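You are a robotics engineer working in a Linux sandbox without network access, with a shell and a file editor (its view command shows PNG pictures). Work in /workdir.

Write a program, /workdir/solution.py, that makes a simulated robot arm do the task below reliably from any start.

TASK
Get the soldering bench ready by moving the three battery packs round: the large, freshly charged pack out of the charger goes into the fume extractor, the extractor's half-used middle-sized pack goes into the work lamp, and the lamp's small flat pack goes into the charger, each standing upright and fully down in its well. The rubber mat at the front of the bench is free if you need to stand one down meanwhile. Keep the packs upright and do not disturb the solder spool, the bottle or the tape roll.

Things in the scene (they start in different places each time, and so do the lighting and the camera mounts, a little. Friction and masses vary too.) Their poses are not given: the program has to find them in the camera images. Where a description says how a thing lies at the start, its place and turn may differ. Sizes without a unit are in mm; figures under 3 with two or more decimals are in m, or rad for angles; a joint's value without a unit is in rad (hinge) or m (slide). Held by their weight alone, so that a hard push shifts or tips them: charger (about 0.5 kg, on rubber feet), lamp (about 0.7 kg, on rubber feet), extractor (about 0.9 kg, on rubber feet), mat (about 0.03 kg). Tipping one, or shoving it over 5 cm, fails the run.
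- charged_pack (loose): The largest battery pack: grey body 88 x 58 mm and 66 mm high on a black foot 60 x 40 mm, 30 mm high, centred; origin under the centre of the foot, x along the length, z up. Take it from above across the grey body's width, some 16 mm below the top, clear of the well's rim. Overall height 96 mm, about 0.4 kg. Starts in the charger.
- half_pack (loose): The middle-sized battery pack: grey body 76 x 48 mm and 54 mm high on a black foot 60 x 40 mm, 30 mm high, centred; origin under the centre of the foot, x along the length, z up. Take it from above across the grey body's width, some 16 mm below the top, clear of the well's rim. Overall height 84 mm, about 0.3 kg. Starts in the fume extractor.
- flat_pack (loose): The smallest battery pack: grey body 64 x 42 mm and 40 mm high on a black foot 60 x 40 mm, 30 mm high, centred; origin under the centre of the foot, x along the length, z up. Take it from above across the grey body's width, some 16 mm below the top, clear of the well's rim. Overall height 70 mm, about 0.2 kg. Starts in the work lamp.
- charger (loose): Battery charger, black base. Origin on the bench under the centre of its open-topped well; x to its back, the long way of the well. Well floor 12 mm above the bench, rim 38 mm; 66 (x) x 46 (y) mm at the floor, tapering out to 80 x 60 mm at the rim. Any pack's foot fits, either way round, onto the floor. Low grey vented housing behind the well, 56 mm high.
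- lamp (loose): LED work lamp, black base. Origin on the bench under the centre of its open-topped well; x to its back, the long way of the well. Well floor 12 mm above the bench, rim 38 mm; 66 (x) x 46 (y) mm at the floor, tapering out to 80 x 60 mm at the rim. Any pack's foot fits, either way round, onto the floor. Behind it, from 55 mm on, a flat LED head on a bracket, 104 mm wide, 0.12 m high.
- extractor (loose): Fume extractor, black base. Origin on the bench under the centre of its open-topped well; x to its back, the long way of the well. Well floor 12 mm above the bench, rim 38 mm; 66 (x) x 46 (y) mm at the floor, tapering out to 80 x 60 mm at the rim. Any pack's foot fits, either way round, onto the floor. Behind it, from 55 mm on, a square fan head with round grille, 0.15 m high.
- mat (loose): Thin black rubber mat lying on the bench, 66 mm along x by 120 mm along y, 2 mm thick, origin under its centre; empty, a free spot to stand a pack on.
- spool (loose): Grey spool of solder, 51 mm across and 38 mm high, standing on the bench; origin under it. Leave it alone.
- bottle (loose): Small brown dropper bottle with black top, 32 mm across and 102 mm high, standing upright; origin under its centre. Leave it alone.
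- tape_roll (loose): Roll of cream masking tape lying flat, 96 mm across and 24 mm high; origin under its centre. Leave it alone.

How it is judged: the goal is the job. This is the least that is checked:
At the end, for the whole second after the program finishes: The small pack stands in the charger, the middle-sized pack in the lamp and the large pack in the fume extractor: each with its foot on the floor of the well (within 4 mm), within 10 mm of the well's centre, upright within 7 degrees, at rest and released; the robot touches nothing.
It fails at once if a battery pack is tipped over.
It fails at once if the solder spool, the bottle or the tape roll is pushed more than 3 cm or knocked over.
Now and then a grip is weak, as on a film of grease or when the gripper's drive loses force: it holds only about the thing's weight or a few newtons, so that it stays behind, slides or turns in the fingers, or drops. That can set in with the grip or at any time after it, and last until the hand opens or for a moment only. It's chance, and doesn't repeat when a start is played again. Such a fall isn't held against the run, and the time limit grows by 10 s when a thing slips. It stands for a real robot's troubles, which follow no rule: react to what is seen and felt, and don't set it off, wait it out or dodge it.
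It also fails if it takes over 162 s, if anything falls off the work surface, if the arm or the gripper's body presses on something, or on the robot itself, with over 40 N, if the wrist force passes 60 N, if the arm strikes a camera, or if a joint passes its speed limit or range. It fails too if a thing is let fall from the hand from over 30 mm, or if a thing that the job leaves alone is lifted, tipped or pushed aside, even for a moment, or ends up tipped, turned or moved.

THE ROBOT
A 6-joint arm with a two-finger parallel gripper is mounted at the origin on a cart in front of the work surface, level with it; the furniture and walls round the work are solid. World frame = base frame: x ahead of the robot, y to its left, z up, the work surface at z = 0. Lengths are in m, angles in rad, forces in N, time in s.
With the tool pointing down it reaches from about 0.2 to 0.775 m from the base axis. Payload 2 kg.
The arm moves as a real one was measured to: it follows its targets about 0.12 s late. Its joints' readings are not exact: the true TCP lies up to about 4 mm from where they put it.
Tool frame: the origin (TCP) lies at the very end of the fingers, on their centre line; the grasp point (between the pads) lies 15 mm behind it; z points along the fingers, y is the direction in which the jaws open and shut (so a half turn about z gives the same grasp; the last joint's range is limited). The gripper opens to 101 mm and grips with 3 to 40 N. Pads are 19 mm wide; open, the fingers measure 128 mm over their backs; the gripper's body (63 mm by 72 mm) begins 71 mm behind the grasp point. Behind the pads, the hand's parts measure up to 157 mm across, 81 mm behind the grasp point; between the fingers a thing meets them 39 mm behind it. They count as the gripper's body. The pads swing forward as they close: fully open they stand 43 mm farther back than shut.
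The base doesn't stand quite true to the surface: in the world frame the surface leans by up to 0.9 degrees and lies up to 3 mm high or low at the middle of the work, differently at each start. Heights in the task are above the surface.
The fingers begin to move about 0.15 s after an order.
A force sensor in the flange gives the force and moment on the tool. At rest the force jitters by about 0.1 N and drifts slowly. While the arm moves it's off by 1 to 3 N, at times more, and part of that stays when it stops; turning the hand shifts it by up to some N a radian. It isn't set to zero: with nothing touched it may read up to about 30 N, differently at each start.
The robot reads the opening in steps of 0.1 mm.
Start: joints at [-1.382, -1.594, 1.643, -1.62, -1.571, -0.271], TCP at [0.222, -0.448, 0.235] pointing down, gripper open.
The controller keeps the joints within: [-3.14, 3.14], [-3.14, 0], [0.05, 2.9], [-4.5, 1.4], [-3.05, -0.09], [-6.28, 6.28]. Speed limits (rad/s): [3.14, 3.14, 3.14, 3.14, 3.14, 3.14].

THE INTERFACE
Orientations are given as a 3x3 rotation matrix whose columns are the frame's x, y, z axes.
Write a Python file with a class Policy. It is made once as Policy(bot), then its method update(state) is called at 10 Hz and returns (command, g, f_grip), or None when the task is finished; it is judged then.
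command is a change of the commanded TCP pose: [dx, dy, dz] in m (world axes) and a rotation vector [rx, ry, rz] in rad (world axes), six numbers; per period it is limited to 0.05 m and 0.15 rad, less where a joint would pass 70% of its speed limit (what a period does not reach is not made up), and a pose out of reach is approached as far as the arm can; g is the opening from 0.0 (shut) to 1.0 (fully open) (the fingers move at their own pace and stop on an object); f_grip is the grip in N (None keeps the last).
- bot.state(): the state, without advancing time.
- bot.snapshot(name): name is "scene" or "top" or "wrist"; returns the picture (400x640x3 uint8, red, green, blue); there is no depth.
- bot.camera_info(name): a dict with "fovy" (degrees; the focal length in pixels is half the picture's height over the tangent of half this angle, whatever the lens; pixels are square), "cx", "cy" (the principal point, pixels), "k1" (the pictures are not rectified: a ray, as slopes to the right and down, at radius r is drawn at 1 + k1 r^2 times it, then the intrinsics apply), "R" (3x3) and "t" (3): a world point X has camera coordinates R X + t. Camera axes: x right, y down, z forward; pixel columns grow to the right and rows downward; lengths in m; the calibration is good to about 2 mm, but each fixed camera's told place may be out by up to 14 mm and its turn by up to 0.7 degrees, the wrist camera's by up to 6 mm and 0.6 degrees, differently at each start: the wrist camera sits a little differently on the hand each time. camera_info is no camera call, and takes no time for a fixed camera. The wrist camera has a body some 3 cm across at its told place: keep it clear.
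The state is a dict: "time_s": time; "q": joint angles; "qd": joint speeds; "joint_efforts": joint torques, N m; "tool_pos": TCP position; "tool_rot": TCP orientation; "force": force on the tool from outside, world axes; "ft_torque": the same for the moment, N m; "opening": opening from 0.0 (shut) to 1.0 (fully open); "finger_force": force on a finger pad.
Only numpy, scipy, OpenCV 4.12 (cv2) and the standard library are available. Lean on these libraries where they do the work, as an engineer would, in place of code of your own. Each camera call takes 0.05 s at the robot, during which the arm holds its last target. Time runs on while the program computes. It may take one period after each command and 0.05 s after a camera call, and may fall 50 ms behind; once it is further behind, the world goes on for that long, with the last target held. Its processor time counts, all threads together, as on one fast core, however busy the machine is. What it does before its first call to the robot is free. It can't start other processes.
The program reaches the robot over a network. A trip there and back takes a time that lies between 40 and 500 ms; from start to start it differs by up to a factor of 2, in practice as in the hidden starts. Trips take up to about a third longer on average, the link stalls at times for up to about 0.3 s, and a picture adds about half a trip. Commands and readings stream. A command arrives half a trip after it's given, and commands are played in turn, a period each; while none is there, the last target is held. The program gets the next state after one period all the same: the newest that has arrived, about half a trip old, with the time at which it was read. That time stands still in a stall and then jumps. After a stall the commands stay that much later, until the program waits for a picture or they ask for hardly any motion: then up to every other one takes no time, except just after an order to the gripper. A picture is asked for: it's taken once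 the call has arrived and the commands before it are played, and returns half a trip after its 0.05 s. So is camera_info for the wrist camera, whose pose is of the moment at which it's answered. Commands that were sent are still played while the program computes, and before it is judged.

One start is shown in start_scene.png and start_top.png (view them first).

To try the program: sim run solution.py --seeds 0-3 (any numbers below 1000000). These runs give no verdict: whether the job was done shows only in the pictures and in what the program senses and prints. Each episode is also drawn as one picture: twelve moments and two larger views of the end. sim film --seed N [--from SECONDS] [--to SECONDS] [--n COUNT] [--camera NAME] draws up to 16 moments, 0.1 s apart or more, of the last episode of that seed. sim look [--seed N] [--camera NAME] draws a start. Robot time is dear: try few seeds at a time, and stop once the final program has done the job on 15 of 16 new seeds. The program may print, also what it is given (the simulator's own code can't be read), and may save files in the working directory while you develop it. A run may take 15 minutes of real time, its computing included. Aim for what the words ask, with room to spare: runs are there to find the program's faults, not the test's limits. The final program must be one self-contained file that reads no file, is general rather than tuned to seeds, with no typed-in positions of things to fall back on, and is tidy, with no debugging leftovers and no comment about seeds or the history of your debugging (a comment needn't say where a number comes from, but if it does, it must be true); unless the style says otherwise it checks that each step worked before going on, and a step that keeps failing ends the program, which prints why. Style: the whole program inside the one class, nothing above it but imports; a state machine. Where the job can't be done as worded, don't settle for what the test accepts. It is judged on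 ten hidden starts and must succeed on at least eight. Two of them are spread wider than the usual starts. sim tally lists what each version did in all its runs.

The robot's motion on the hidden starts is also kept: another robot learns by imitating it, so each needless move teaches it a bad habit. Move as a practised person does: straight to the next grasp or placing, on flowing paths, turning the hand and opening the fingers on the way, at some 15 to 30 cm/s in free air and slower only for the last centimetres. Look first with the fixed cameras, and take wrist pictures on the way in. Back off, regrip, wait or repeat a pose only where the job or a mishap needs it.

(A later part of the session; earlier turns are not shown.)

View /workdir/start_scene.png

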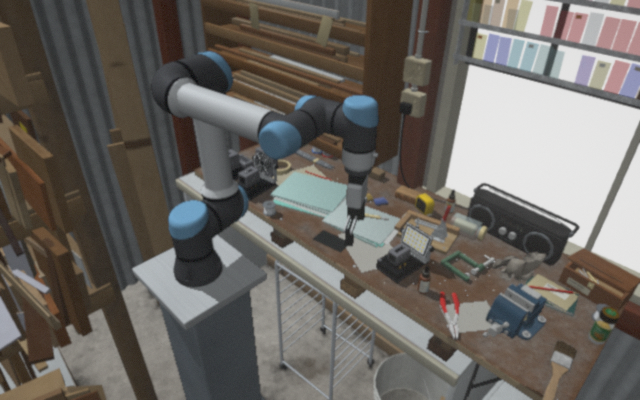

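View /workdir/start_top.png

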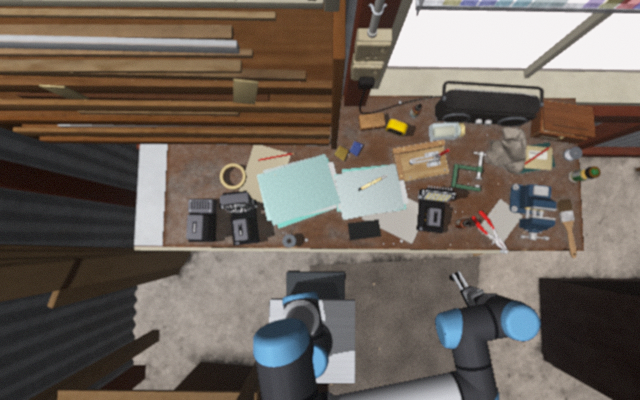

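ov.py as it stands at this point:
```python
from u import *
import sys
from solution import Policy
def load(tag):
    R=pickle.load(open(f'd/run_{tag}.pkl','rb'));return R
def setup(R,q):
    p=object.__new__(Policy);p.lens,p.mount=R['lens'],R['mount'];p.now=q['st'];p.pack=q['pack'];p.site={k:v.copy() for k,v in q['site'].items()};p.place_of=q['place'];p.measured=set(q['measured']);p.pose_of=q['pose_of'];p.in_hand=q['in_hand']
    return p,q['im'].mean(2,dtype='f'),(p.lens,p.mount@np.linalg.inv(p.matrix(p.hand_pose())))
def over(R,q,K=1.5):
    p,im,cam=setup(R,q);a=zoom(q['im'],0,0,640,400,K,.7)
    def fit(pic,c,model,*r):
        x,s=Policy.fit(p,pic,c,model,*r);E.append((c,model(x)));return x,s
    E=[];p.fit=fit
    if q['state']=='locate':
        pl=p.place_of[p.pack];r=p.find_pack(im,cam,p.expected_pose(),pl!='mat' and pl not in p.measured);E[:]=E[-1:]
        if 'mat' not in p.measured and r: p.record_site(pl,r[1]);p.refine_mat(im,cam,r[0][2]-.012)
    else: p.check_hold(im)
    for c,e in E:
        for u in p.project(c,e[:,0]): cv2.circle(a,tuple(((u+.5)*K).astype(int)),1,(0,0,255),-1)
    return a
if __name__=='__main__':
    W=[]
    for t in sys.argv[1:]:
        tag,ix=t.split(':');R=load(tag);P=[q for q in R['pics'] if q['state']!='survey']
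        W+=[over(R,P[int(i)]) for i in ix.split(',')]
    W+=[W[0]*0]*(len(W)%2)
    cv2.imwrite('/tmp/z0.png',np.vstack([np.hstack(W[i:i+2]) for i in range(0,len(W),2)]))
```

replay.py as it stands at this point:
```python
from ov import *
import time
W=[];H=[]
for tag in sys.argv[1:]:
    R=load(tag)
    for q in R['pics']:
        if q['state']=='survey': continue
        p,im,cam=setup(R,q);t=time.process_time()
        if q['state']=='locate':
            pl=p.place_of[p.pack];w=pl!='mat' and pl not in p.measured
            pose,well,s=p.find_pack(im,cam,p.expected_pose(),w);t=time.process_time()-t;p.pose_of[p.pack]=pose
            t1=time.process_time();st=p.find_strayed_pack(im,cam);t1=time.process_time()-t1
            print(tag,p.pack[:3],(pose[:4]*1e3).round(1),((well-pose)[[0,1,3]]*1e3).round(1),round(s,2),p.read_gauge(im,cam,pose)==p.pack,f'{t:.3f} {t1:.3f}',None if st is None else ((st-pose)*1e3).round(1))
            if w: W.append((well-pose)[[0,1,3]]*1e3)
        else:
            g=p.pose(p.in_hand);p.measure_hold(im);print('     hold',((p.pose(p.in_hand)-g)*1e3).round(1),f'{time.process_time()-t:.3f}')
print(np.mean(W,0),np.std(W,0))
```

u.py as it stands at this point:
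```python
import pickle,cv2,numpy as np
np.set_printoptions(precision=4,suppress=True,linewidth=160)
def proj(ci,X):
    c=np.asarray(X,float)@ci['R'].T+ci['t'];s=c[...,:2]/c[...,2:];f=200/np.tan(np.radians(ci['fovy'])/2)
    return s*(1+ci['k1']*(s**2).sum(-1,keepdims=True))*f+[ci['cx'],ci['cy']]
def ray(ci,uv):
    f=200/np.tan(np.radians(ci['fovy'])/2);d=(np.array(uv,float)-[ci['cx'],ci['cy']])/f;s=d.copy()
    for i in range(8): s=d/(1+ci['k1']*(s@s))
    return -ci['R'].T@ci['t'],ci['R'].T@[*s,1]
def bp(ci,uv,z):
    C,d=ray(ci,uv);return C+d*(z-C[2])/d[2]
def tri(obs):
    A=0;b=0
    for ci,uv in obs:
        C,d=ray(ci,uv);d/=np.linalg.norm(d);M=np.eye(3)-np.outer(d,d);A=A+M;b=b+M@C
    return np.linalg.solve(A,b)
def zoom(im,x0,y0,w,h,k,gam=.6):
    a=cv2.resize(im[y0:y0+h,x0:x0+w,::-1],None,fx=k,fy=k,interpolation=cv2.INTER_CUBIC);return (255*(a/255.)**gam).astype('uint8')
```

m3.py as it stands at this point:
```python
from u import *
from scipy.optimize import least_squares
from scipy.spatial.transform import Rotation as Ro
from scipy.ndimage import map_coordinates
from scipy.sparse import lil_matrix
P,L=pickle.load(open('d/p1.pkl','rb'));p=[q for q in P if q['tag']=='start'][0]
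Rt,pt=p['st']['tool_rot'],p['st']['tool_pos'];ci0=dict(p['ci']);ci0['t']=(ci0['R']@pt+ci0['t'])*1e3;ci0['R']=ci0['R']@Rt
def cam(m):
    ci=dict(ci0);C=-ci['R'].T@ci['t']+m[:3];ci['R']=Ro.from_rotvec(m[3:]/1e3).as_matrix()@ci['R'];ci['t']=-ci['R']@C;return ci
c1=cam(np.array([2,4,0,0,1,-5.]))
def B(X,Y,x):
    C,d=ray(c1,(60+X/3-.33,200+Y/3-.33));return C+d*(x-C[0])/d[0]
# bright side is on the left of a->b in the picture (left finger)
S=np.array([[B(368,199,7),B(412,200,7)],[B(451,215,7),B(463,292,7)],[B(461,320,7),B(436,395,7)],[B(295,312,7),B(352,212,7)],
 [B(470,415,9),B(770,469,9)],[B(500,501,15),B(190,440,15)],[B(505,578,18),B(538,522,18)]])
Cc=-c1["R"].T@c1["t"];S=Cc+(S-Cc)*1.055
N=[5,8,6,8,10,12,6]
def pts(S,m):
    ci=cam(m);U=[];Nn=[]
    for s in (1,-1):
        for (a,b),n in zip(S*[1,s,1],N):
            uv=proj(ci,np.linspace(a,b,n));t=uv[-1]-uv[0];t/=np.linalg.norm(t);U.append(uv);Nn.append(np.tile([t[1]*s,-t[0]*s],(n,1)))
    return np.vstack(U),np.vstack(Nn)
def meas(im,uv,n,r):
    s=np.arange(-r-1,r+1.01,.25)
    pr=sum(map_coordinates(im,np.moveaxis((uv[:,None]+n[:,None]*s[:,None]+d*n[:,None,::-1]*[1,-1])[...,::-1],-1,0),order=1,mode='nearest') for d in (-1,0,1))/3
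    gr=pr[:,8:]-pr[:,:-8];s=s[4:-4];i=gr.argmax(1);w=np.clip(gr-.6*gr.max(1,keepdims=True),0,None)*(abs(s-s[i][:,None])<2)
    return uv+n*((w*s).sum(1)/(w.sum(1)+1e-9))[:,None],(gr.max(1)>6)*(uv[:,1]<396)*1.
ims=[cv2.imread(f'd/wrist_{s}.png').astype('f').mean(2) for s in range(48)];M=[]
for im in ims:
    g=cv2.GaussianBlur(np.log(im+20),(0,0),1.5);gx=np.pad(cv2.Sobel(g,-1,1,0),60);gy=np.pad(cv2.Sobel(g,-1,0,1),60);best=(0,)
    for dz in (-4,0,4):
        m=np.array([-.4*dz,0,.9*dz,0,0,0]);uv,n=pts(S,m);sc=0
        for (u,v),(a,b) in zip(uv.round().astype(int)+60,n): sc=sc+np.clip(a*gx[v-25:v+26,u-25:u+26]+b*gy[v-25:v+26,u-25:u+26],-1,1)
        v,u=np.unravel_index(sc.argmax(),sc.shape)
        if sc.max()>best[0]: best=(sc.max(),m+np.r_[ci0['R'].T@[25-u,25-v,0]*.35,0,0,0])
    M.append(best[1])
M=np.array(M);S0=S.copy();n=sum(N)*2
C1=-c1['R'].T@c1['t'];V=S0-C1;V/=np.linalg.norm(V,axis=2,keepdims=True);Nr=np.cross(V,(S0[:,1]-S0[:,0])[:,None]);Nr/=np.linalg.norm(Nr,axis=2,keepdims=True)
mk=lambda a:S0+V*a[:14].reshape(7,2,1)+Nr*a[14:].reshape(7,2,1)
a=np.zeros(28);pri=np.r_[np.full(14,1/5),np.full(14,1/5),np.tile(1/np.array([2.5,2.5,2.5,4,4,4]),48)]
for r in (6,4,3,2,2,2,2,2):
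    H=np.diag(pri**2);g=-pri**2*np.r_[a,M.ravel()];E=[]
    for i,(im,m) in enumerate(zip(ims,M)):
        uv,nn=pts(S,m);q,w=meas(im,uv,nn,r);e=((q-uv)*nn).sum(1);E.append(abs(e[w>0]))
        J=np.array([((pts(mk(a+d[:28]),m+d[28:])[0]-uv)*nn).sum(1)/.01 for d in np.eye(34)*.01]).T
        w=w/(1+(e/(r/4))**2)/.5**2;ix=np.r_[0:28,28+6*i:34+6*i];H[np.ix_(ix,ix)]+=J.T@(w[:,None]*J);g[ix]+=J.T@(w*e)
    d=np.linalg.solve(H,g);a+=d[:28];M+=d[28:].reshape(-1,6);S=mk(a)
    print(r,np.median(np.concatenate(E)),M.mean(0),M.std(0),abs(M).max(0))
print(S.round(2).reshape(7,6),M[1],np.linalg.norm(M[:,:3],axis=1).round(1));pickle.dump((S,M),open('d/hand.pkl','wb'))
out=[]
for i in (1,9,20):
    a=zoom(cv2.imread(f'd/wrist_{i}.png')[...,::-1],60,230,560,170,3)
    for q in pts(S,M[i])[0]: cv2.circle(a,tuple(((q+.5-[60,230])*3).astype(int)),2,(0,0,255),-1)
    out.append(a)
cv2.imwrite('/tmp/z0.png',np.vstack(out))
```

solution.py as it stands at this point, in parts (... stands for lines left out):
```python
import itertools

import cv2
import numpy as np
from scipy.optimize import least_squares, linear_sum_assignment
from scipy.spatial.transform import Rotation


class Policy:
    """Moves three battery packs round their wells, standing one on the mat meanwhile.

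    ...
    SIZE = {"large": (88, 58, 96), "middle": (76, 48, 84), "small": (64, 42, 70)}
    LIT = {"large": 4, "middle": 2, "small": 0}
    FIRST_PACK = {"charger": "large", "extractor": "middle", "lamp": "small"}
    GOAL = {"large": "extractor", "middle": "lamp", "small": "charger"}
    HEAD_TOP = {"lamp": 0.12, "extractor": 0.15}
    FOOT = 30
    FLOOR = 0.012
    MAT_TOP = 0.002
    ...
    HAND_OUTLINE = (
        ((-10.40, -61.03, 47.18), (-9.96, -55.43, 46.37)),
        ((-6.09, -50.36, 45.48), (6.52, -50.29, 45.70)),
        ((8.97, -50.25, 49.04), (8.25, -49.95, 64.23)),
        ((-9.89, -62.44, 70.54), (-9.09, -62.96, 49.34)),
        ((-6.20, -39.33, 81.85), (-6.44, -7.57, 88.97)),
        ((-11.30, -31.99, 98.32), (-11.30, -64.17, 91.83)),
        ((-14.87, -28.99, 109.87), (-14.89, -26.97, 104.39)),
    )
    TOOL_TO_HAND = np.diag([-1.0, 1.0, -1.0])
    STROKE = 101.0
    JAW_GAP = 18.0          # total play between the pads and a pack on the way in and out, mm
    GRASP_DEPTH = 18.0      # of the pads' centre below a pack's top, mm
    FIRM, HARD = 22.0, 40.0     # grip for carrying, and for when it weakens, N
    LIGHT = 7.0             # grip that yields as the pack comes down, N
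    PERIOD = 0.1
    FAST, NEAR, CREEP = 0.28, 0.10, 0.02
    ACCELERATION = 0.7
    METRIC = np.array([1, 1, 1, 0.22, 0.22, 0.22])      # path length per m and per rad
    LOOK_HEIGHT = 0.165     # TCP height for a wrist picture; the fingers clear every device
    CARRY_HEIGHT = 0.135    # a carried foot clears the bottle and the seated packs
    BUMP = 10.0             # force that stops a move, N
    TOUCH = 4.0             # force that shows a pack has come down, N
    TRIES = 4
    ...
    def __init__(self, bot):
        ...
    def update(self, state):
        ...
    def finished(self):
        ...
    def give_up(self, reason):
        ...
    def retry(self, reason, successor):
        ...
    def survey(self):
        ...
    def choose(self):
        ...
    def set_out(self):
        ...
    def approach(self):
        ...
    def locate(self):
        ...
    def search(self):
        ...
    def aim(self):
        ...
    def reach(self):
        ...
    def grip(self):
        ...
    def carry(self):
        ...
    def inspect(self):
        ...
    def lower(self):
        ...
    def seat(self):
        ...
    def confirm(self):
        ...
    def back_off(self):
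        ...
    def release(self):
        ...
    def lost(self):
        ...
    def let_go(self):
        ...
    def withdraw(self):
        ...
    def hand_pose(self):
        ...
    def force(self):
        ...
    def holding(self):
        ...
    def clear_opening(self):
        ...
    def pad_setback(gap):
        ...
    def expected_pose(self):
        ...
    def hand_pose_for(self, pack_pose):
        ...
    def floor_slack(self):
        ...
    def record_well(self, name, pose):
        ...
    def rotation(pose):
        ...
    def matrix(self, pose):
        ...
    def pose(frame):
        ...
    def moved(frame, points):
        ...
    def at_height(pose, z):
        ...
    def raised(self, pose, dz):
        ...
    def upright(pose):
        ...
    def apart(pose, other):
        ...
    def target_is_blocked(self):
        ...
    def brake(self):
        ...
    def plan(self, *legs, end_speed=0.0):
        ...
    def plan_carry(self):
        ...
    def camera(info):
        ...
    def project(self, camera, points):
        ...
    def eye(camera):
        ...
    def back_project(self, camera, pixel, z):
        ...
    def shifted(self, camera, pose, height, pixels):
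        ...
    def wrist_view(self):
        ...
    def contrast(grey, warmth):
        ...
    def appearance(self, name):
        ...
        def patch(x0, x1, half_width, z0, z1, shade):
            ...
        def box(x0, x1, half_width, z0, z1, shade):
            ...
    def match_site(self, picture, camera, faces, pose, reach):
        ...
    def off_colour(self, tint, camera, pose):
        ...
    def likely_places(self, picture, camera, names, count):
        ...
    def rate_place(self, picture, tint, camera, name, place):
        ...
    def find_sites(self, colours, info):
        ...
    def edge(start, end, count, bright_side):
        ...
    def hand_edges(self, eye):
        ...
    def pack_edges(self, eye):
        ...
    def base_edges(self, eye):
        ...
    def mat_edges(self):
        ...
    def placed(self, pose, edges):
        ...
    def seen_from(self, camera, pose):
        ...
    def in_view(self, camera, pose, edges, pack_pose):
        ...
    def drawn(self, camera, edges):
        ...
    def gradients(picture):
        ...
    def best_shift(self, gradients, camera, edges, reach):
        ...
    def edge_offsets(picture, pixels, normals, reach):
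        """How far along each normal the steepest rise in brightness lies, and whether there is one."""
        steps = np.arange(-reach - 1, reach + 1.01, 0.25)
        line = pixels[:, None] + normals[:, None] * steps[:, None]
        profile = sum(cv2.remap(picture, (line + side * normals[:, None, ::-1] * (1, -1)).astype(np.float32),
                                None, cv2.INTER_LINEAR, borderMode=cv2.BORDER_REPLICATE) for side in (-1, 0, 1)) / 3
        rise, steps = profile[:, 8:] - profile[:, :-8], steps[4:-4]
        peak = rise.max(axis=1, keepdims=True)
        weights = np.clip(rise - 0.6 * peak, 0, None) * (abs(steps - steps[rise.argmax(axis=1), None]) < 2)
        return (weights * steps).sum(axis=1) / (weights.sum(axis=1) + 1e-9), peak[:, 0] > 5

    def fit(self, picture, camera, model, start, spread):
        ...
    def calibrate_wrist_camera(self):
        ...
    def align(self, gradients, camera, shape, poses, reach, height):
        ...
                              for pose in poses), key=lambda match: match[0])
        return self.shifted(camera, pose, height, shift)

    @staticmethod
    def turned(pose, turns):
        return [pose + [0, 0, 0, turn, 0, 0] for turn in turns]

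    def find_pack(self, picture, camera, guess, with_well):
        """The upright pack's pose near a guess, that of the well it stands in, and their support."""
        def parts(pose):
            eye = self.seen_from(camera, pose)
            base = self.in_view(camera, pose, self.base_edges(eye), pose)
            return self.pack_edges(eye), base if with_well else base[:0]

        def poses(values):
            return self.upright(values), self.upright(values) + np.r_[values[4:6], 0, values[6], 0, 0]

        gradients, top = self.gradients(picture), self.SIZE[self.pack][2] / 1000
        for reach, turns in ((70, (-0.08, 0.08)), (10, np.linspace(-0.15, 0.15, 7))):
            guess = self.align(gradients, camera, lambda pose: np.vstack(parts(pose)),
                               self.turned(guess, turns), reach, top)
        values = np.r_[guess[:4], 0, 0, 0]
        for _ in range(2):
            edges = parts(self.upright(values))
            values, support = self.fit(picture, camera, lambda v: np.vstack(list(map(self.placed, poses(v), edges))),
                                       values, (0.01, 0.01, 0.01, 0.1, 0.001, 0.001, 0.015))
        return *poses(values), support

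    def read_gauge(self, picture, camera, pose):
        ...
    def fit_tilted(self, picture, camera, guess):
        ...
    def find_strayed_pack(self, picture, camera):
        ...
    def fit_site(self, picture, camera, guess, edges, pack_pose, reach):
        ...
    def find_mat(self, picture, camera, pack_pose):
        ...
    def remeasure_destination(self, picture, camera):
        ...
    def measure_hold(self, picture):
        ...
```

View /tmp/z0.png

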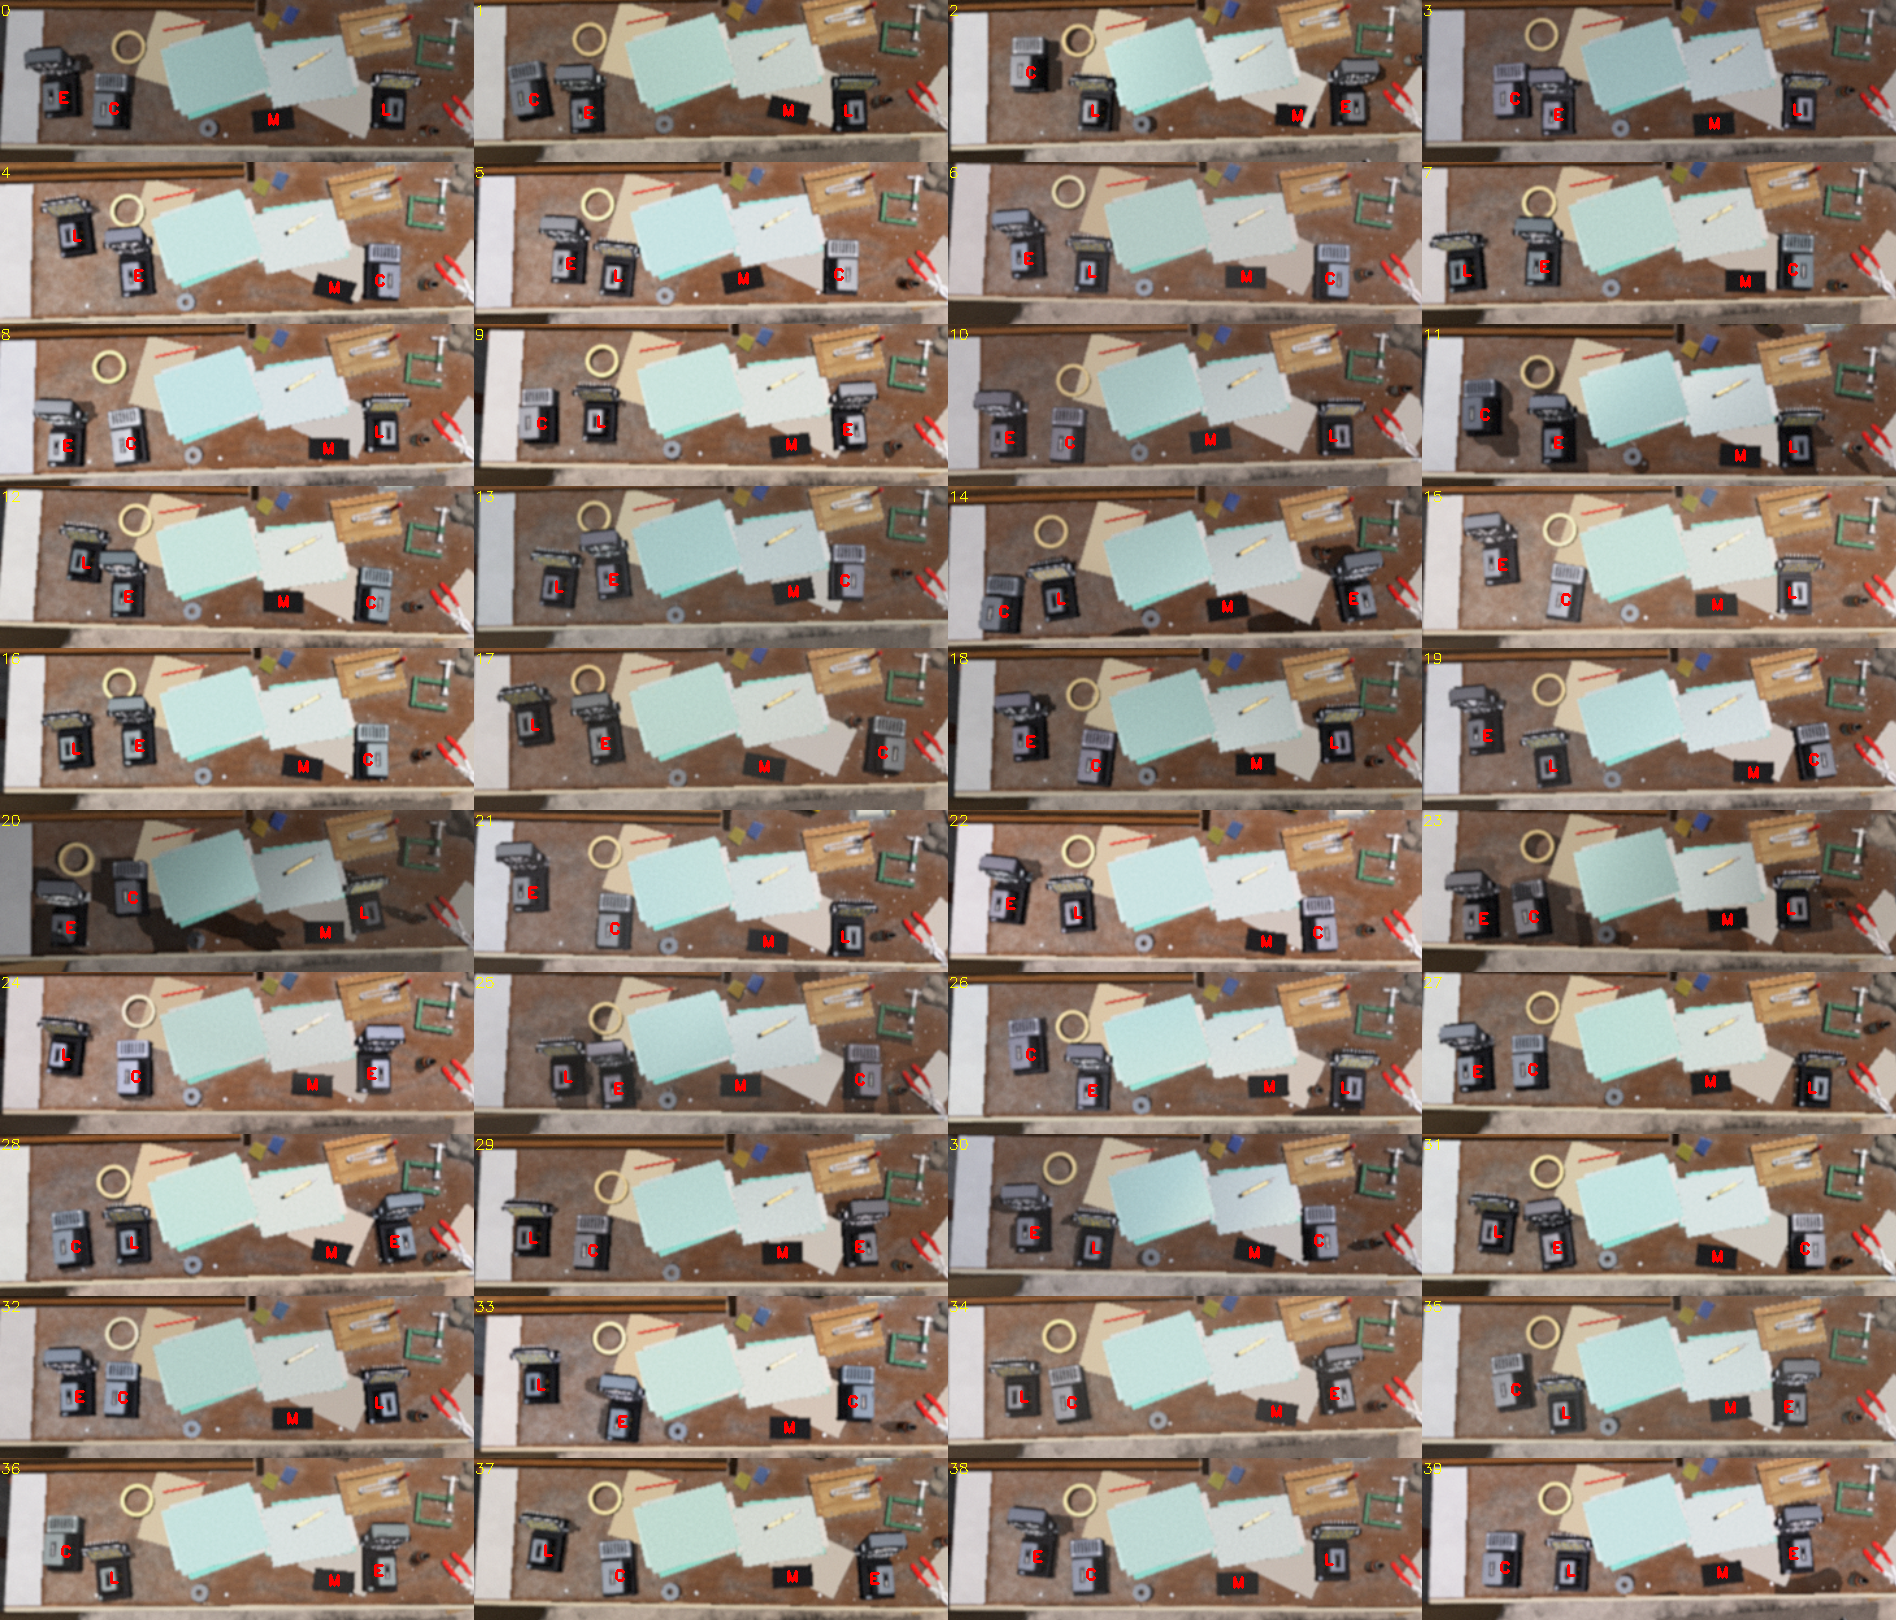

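```bash
cd /workdir; python3 -c "
from ov import *
W=[]
for tag,i in (('49437',4),('49437',0),('1489',0),('1489',4)):
  R=load(tag);q=[q for q in R['pics'] if q['state']!='survey'][i];p,im,cam=setup(R,q)
  pose,well,s=p.find_pack(im,cam,p.expected_pose(),True);c=p.project(cam,p.placed(well,np.array([-.055,0,-.01]))).astype(int)
  a=zoom(q['im'],c[0]-75,c[1]-25,150,70,6,.5)
  for u in p.project(cam,p.placed(well,p.base_edges(p.seen_from(cam,well))[:,0])): cv2.circle(a,tuple(((u+.5-c+[75,25])*6).astype(int)),2,(0,0,255),-1)
  W.append(a);print(q['im'][c[1]-8:c[1]+10,c[0]-20:c[0]+20].mean(1).round().T)
cv2.imwrite('/tmp/z0.png',np.vstack([np.hstack(W[:2]),np.hstack(W[2:])]))"
```

View /tmp/z0.png

```text
[[163. 164. 163. 163. 161. 160. 158. 153. 140. 121. 105.  95.  89.  81.  69.  57.  49.  44.]
 [144. 145. 144. 143. 142. 141. 139. 135. 123. 107.  93.  84.  78.  72.  63.  53.  46.  41.]
 [129. 130. 129. 128. 127. 126. 124. 121. 110.  95.  83.  75.  70.  66.  58.  50.  44.  39.]]
[[123. 109.  95.  86.  83.  83.  80.  74.  66.  60.  55.  52.  52.  51.  52.  54.  55.  56.]
 [ 97.  88.  79.  72.  70.  70.  68.  65.  61.  57.  53.  50.  49.  49.  49.  51.  53.  54.]
 [ 79.  72.  66.  62.  60.  61.  59.  58.  57.  54.  50.  46.  46.  46.  46.  49.  50.  52.]]
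[[79. 78. 80. 82. 83. 84. 83. 77. 62. 44. 28. 22. 27. 37. 50. 62. 69. 69.]
 [62. 62. 64. 65. 66. 67. 66. 64. 54. 41. 28. 22. 27. 38. 51. 63. 70. 70.]
 [50. 50. 51. 52. 53. 53. 54. 54. 51. 41. 30. 24. 29. 40. 53. 66. 73. 73.]]
[[148. 146. 145. 143. 142. 142. 143. 133. 106.  76.  48.  27.  23.  30.  41.  55.  67.  75.]
 [131. 130. 129. 127. 126. 126. 127. 119.  97.  73.  48.  26.  23.  30.  41.  56.  69.  76.]
 [117. 116. 115. 113. 112. 113. 114. 108.  90.  72.  49.  29.  25.  32.  44.  59.  72.  79.]]
```

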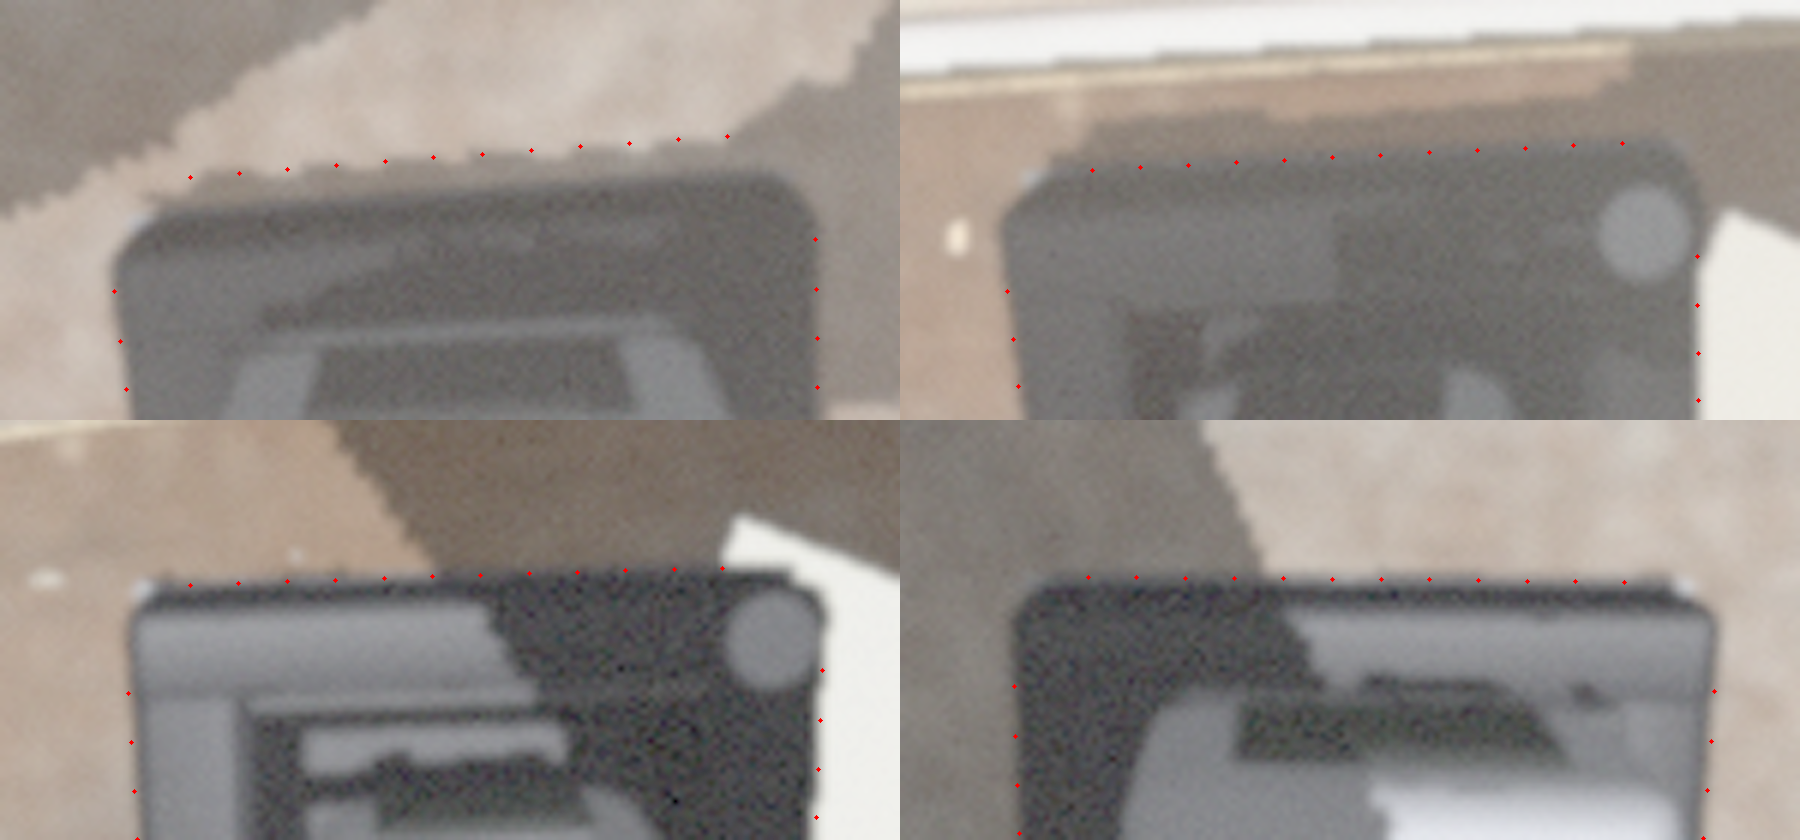

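```bash
cd /workdir; python3 - <<'E'
s=open('solution.py').read()
def rep(a,b):
    global s
    assert a in s,a
    s=s.replace(a,b)
rep('''        """How far along each normal the steepest rise in brightness lies, and whether there is one."""''',
'''        """How far along each normal the first marked rise in brightness lies, and whether there is one.

        The first, since a dark thing's shadow makes a second rise just outside its edge.
        """''')
rep('''        peak = rise.max(axis=1, keepdims=True)
        weights = np.clip(rise - 0.6 * peak, 0, None) * (abs(steps - steps[rise.argmax(axis=1), None]) < 2)
        return (weights * steps).sum(axis=1) / (weights.sum(axis=1) + 1e-9), peak[:, 0] > 5
''','''        peaks = (rise == maximum_filter1d(rise, 11, axis=1)) & (rise > np.maximum(0.45 * rise.max(axis=1)[:, None], 5))
        first = peaks.argmax(axis=1)[:, None]
        weights = np.clip(rise - 0.6 * np.take_along_axis(rise, first, 1), 0, None) * (abs(steps - steps[first]) < 1.6)
        return (weights * steps).sum(axis=1) / (weights.sum(axis=1) + 1e-9), peaks.any(axis=1)
''')
rep("from scipy.optimize","from scipy.ndimage import maximum_filter1d\nfrom scipy.optimize")
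rep("def find_pack(self, picture, camera, guess, with_well):","def find_pack(self, picture, camera, guess, with_well):")
rep('''        for reach, turns in ((70, (-0.08, 0.08)), (10, np.linspace(-0.15, 0.15, 7))):
            guess = self.align(gradients, camera, lambda pose: np.vstack(parts(pose)),
                               self.turned(guess, turns), reach, top)
        values = np.r_[guess[:4], 0, 0, 0]
        for _ in range(2):
            edges = parts(self.upright(values))
            values, support = self.fit(picture, camera, lambda v: np.vstack(list(map(self.placed, poses(v), edges))),
                                       values, (0.01, 0.01, 0.01, 0.1, 0.001, 0.001, 0.015))
''','''        sweeps = [(70, (-0.08, 0.08))] if with_well else []
        for reach, turns in sweeps + [(12, np.linspace(-0.15, 0.15, 7))]:
            guess = self.align(gradients, camera, lambda pose: np.vstack(parts(pose)),
                               self.turned(guess, turns), reach, top)
        values = guess
        for _ in range(2):
            edges = parts(self.upright(values))
            values, support = self.fit(picture, camera, lambda v: np.vstack(list(map(self.placed, poses(v), edges))),
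                                       np.r_[values[:4], 0, 0, 0], (0.01, 0.01, 0.01, 0.1, 0.001, 0.001, 0.015))
        values[4] = np.clip(values[4], -0.0025, 0.0025)     # the foot's play along the well
''')
open('solution.py','w').write(s)
E
python3 replay.py 49437 12961 1489 61439 99139; cat > tcal.py <<'E'
from u import *
from solution import Policy
P,L=pickle.load(open('d/p1.pkl','rb'));q=[q for q in P if q['tag']=='start'][0];S,M=pickle.load(open('d/hand.pkl','rb'))
class B:
    def snapshot(s,n): return s.im
    def camera_info(s,n): return q['ci']
p=object.__new__(Policy);p.bot=B();p.now=q['st'];o=[]
def fit(*a): r=Policy.fit(p,*a);o.append(r[1]);return r
p.fit=fit;E=[]
for s in range(48):
    p.bot.im=cv2.imread(f'd/wrist_{s}.png');p.calibrate_wrist_camera();E.append(np.linalg.inv(p.mount)[:3,3]*1e3*[-1,1,-1]-[91.9,-9.7,-174.3]-M[s,:3])
print(np.min(o),np.abs(E).max(0),np.std(E,0))
E
python3 tcal.py
```

```text
49437 sma [ 405.5 -423.9   10.9   11.5] [  1.5   0.4 -25. ] 0.9 True 0.039 0.038 [ 0.5 -0.1 -1.5  0.1  0.   0. ]
     hold [-1.8  0.   3.9  0.   0.   0. ] 0.012
49437 mid [414.9 321.9  11.2  38.3] [ -0.1   0.9 -12.2] 0.95 True 0.035 0.036 [ 0.5  0.1 -1.7 -0.2  0.   0. ]
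     hold [-0.6  0.   2.9 -0.   0.   0. ] 0.012
49437 lar [458.3 476.   10.7 160. ] [-2.   0.6 24.4] 0.85 True 0.036 0.036 [ 0.6  0.1 -1.7 -3.1  0.   0. ]
     hold [-0.3  0.   0.9  0.   0.   0. ] 0.012
49437 sma [ 413.4 -252.1   -1.1 -268.9] [0. 0. 0.] 0.88 True 0.024 0.039 [-0.  0.  0. -0.  0.  0.]
49437 sma [ 413.3 -251.4    0.  -273.9] [0. 0. 0.] 0.89 True 0.025 0.042 [-0.   0.   0.   0.1  0.   0. ]
     hold [-0.4  0.   1.8  0.   0.   0. ] 0.012
12961 sma [425.9 246.   16.5 -61.4] [ -0.5  -3.7 -18.6] 0.8 True 0.036 0.035 [ 1.1  0.2 -4.  -8.3  0.   0. ]
     hold [ -3.   -5.3   5.7  -7.5  10.1 -90.4] 0.010
12961 mid [ 417.6 -488.5    4.8  -29. ] [ 1.5  0.8 16.8] 0.91 True 0.035 0.034 [ 0.4  0.1 -1.1 -0.3  0.   0. ]
     hold [-1.   0.   2.6 -0.   0.   0. ] 0.012
12961 lar [543.3 429.6  13.2 -19.1] [-1.   0.3  1.1] 0.94 True 0.034 0.033 [ 0.2 -0.  -0.7 -0.   0.   0. ]
     hold [-1.4  0.   3.8  0.   0.   0. ] 0.014
12961 sma [ 393.1 -344.9   -6.1 -186.1] [0. 0. 0.] 0.76 True 0.025 0.039 [ 0.1  0.  -0.2 -0.4  0.   0. ]
     hold [-0.3  0.   2.9  0.   0.   0. ] 0.014
1489 sma [ 419.6 -415.9    5.3  -69.7] [  0.7   0.7 -12.4] 0.92 True 0.036 0.033 [-0.6 -0.1  2.2  1.1  0.   0. ]
     hold [-1.2  0.   3.   0.   0.   0. ] 0.012
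1489 mid [411.  280.    8.5  -8.2] [ 1.6 -0.6 27. ] 0.94 True 0.033 0.032 [-0.1 -0.   0.4 -0.5  0.   0. ]
     hold [-0.9  0.   3.3 -0.   0.   0. ] 0.011
1489 lar [458.4 409.3   9.4  41.5] [ 1.9 -1.  10.2] 0.91 True 0.033 0.033 [ 0.1  0.  -0.2 -0.3  0.   0. ]
     hold [-0.1  0.   0.7  0.   0.   0. ] 0.012
1489 sma [ 383.2 -171.1   -4.1   35.8] [0. 0. 0.] 0.97 True 0.022 0.031 [-0.   0.   0.   0.1  0.   0. ]
     hold [-0.1 -0.   0.7 -0.   0.   0. ] 0.012
61439 mid [450.6 258.6  12.9  80.7] [ 1.2 -0.1  5.1] 0.92 True 0.033 0.033 [ 0.7  0.1 -2.3  1.8  0.   0. ]
     hold [-1.6  0.   4.  -0.   0.   0. ] 0.011
61439 lar [ 420.4 -434.3   13.8  -96.4] [ 0.2 -0.8 16.4] 0.94 True 0.034 0.037 [ 0.4 -0.  -1.2 -0.6  0.   0. ]
     hold [-1.3 -0.   4.  -0.   0.   0. ] 0.013
61439 sma [568.7 432.9  10.1 118.9] [ 1.4 -2.2 13.2] 0.95 True 0.039 0.038 [ 0.5  0.2 -2.   1.3  0.   0. ]
     hold [-1.3 -0.   4.4  0.   0.   0. ] 0.012
61439 mid [ 396.7 -299.3    2.2 -243.9] [0. 0. 0.] 0.85 True 0.024 0.036 [ 0.  0. -0.  0.  0.  0.]
     hold [-0.5  0.   3.3  0.   0.   0. ] 0.012
99139 lar [ 419.4 -393.7    4.1  -63. ] [-1.2 -0.4  8.1] 0.86 True 0.034 0.032 [ 0.9  0.1 -2.8 -2.1  0.   0. ]
     hold [-1.6  0.   4.   0.   0.   0. ] 0.011
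99139 sma [ 421.7  252.3   13.7 -105. ] [ 1.6 -1.2 -1.7] 0.92 True 0.034 0.033 [ 0.3  0.  -1.3 -0.5  0.   0. ]
     hold [-0.3  0.   3.3 -0.   0.   0. ] 0.011
99139 mid [461.6 393.3  14.9 -60.1] [ 0.7 -0.2  3.3] 0.92 True 0.034 0.034 [ 0.5  0.1 -2.1  3.6  0.   0. ]
99139 mid [461.9 393.   13.5 -58.7] [0. 0. 0.] 0.91 True 0.022 0.034 [-0.  -0.   0.  -0.1  0.   0. ]
     hold [-0.5 -0.   2.3 -0.   0.   0. ] 0.013
99139 lar [ 412.3 -111.8   -4.9  164.1] [0. 0. 0.] 0.83 True 0.023 0.035 [-0.  -0.  -0.   0.1  0.   0. ]
     hold [-0.5 -0.   3.7  0.   0.   0. ] 0.013
[ 0.4942 -0.4365  3.7181] [ 1.1638  1.2211 14.8951]
0.9196428571428571 [0.1278 0.117  0.1166] [0.0505 0.0342 0.036 ]
```

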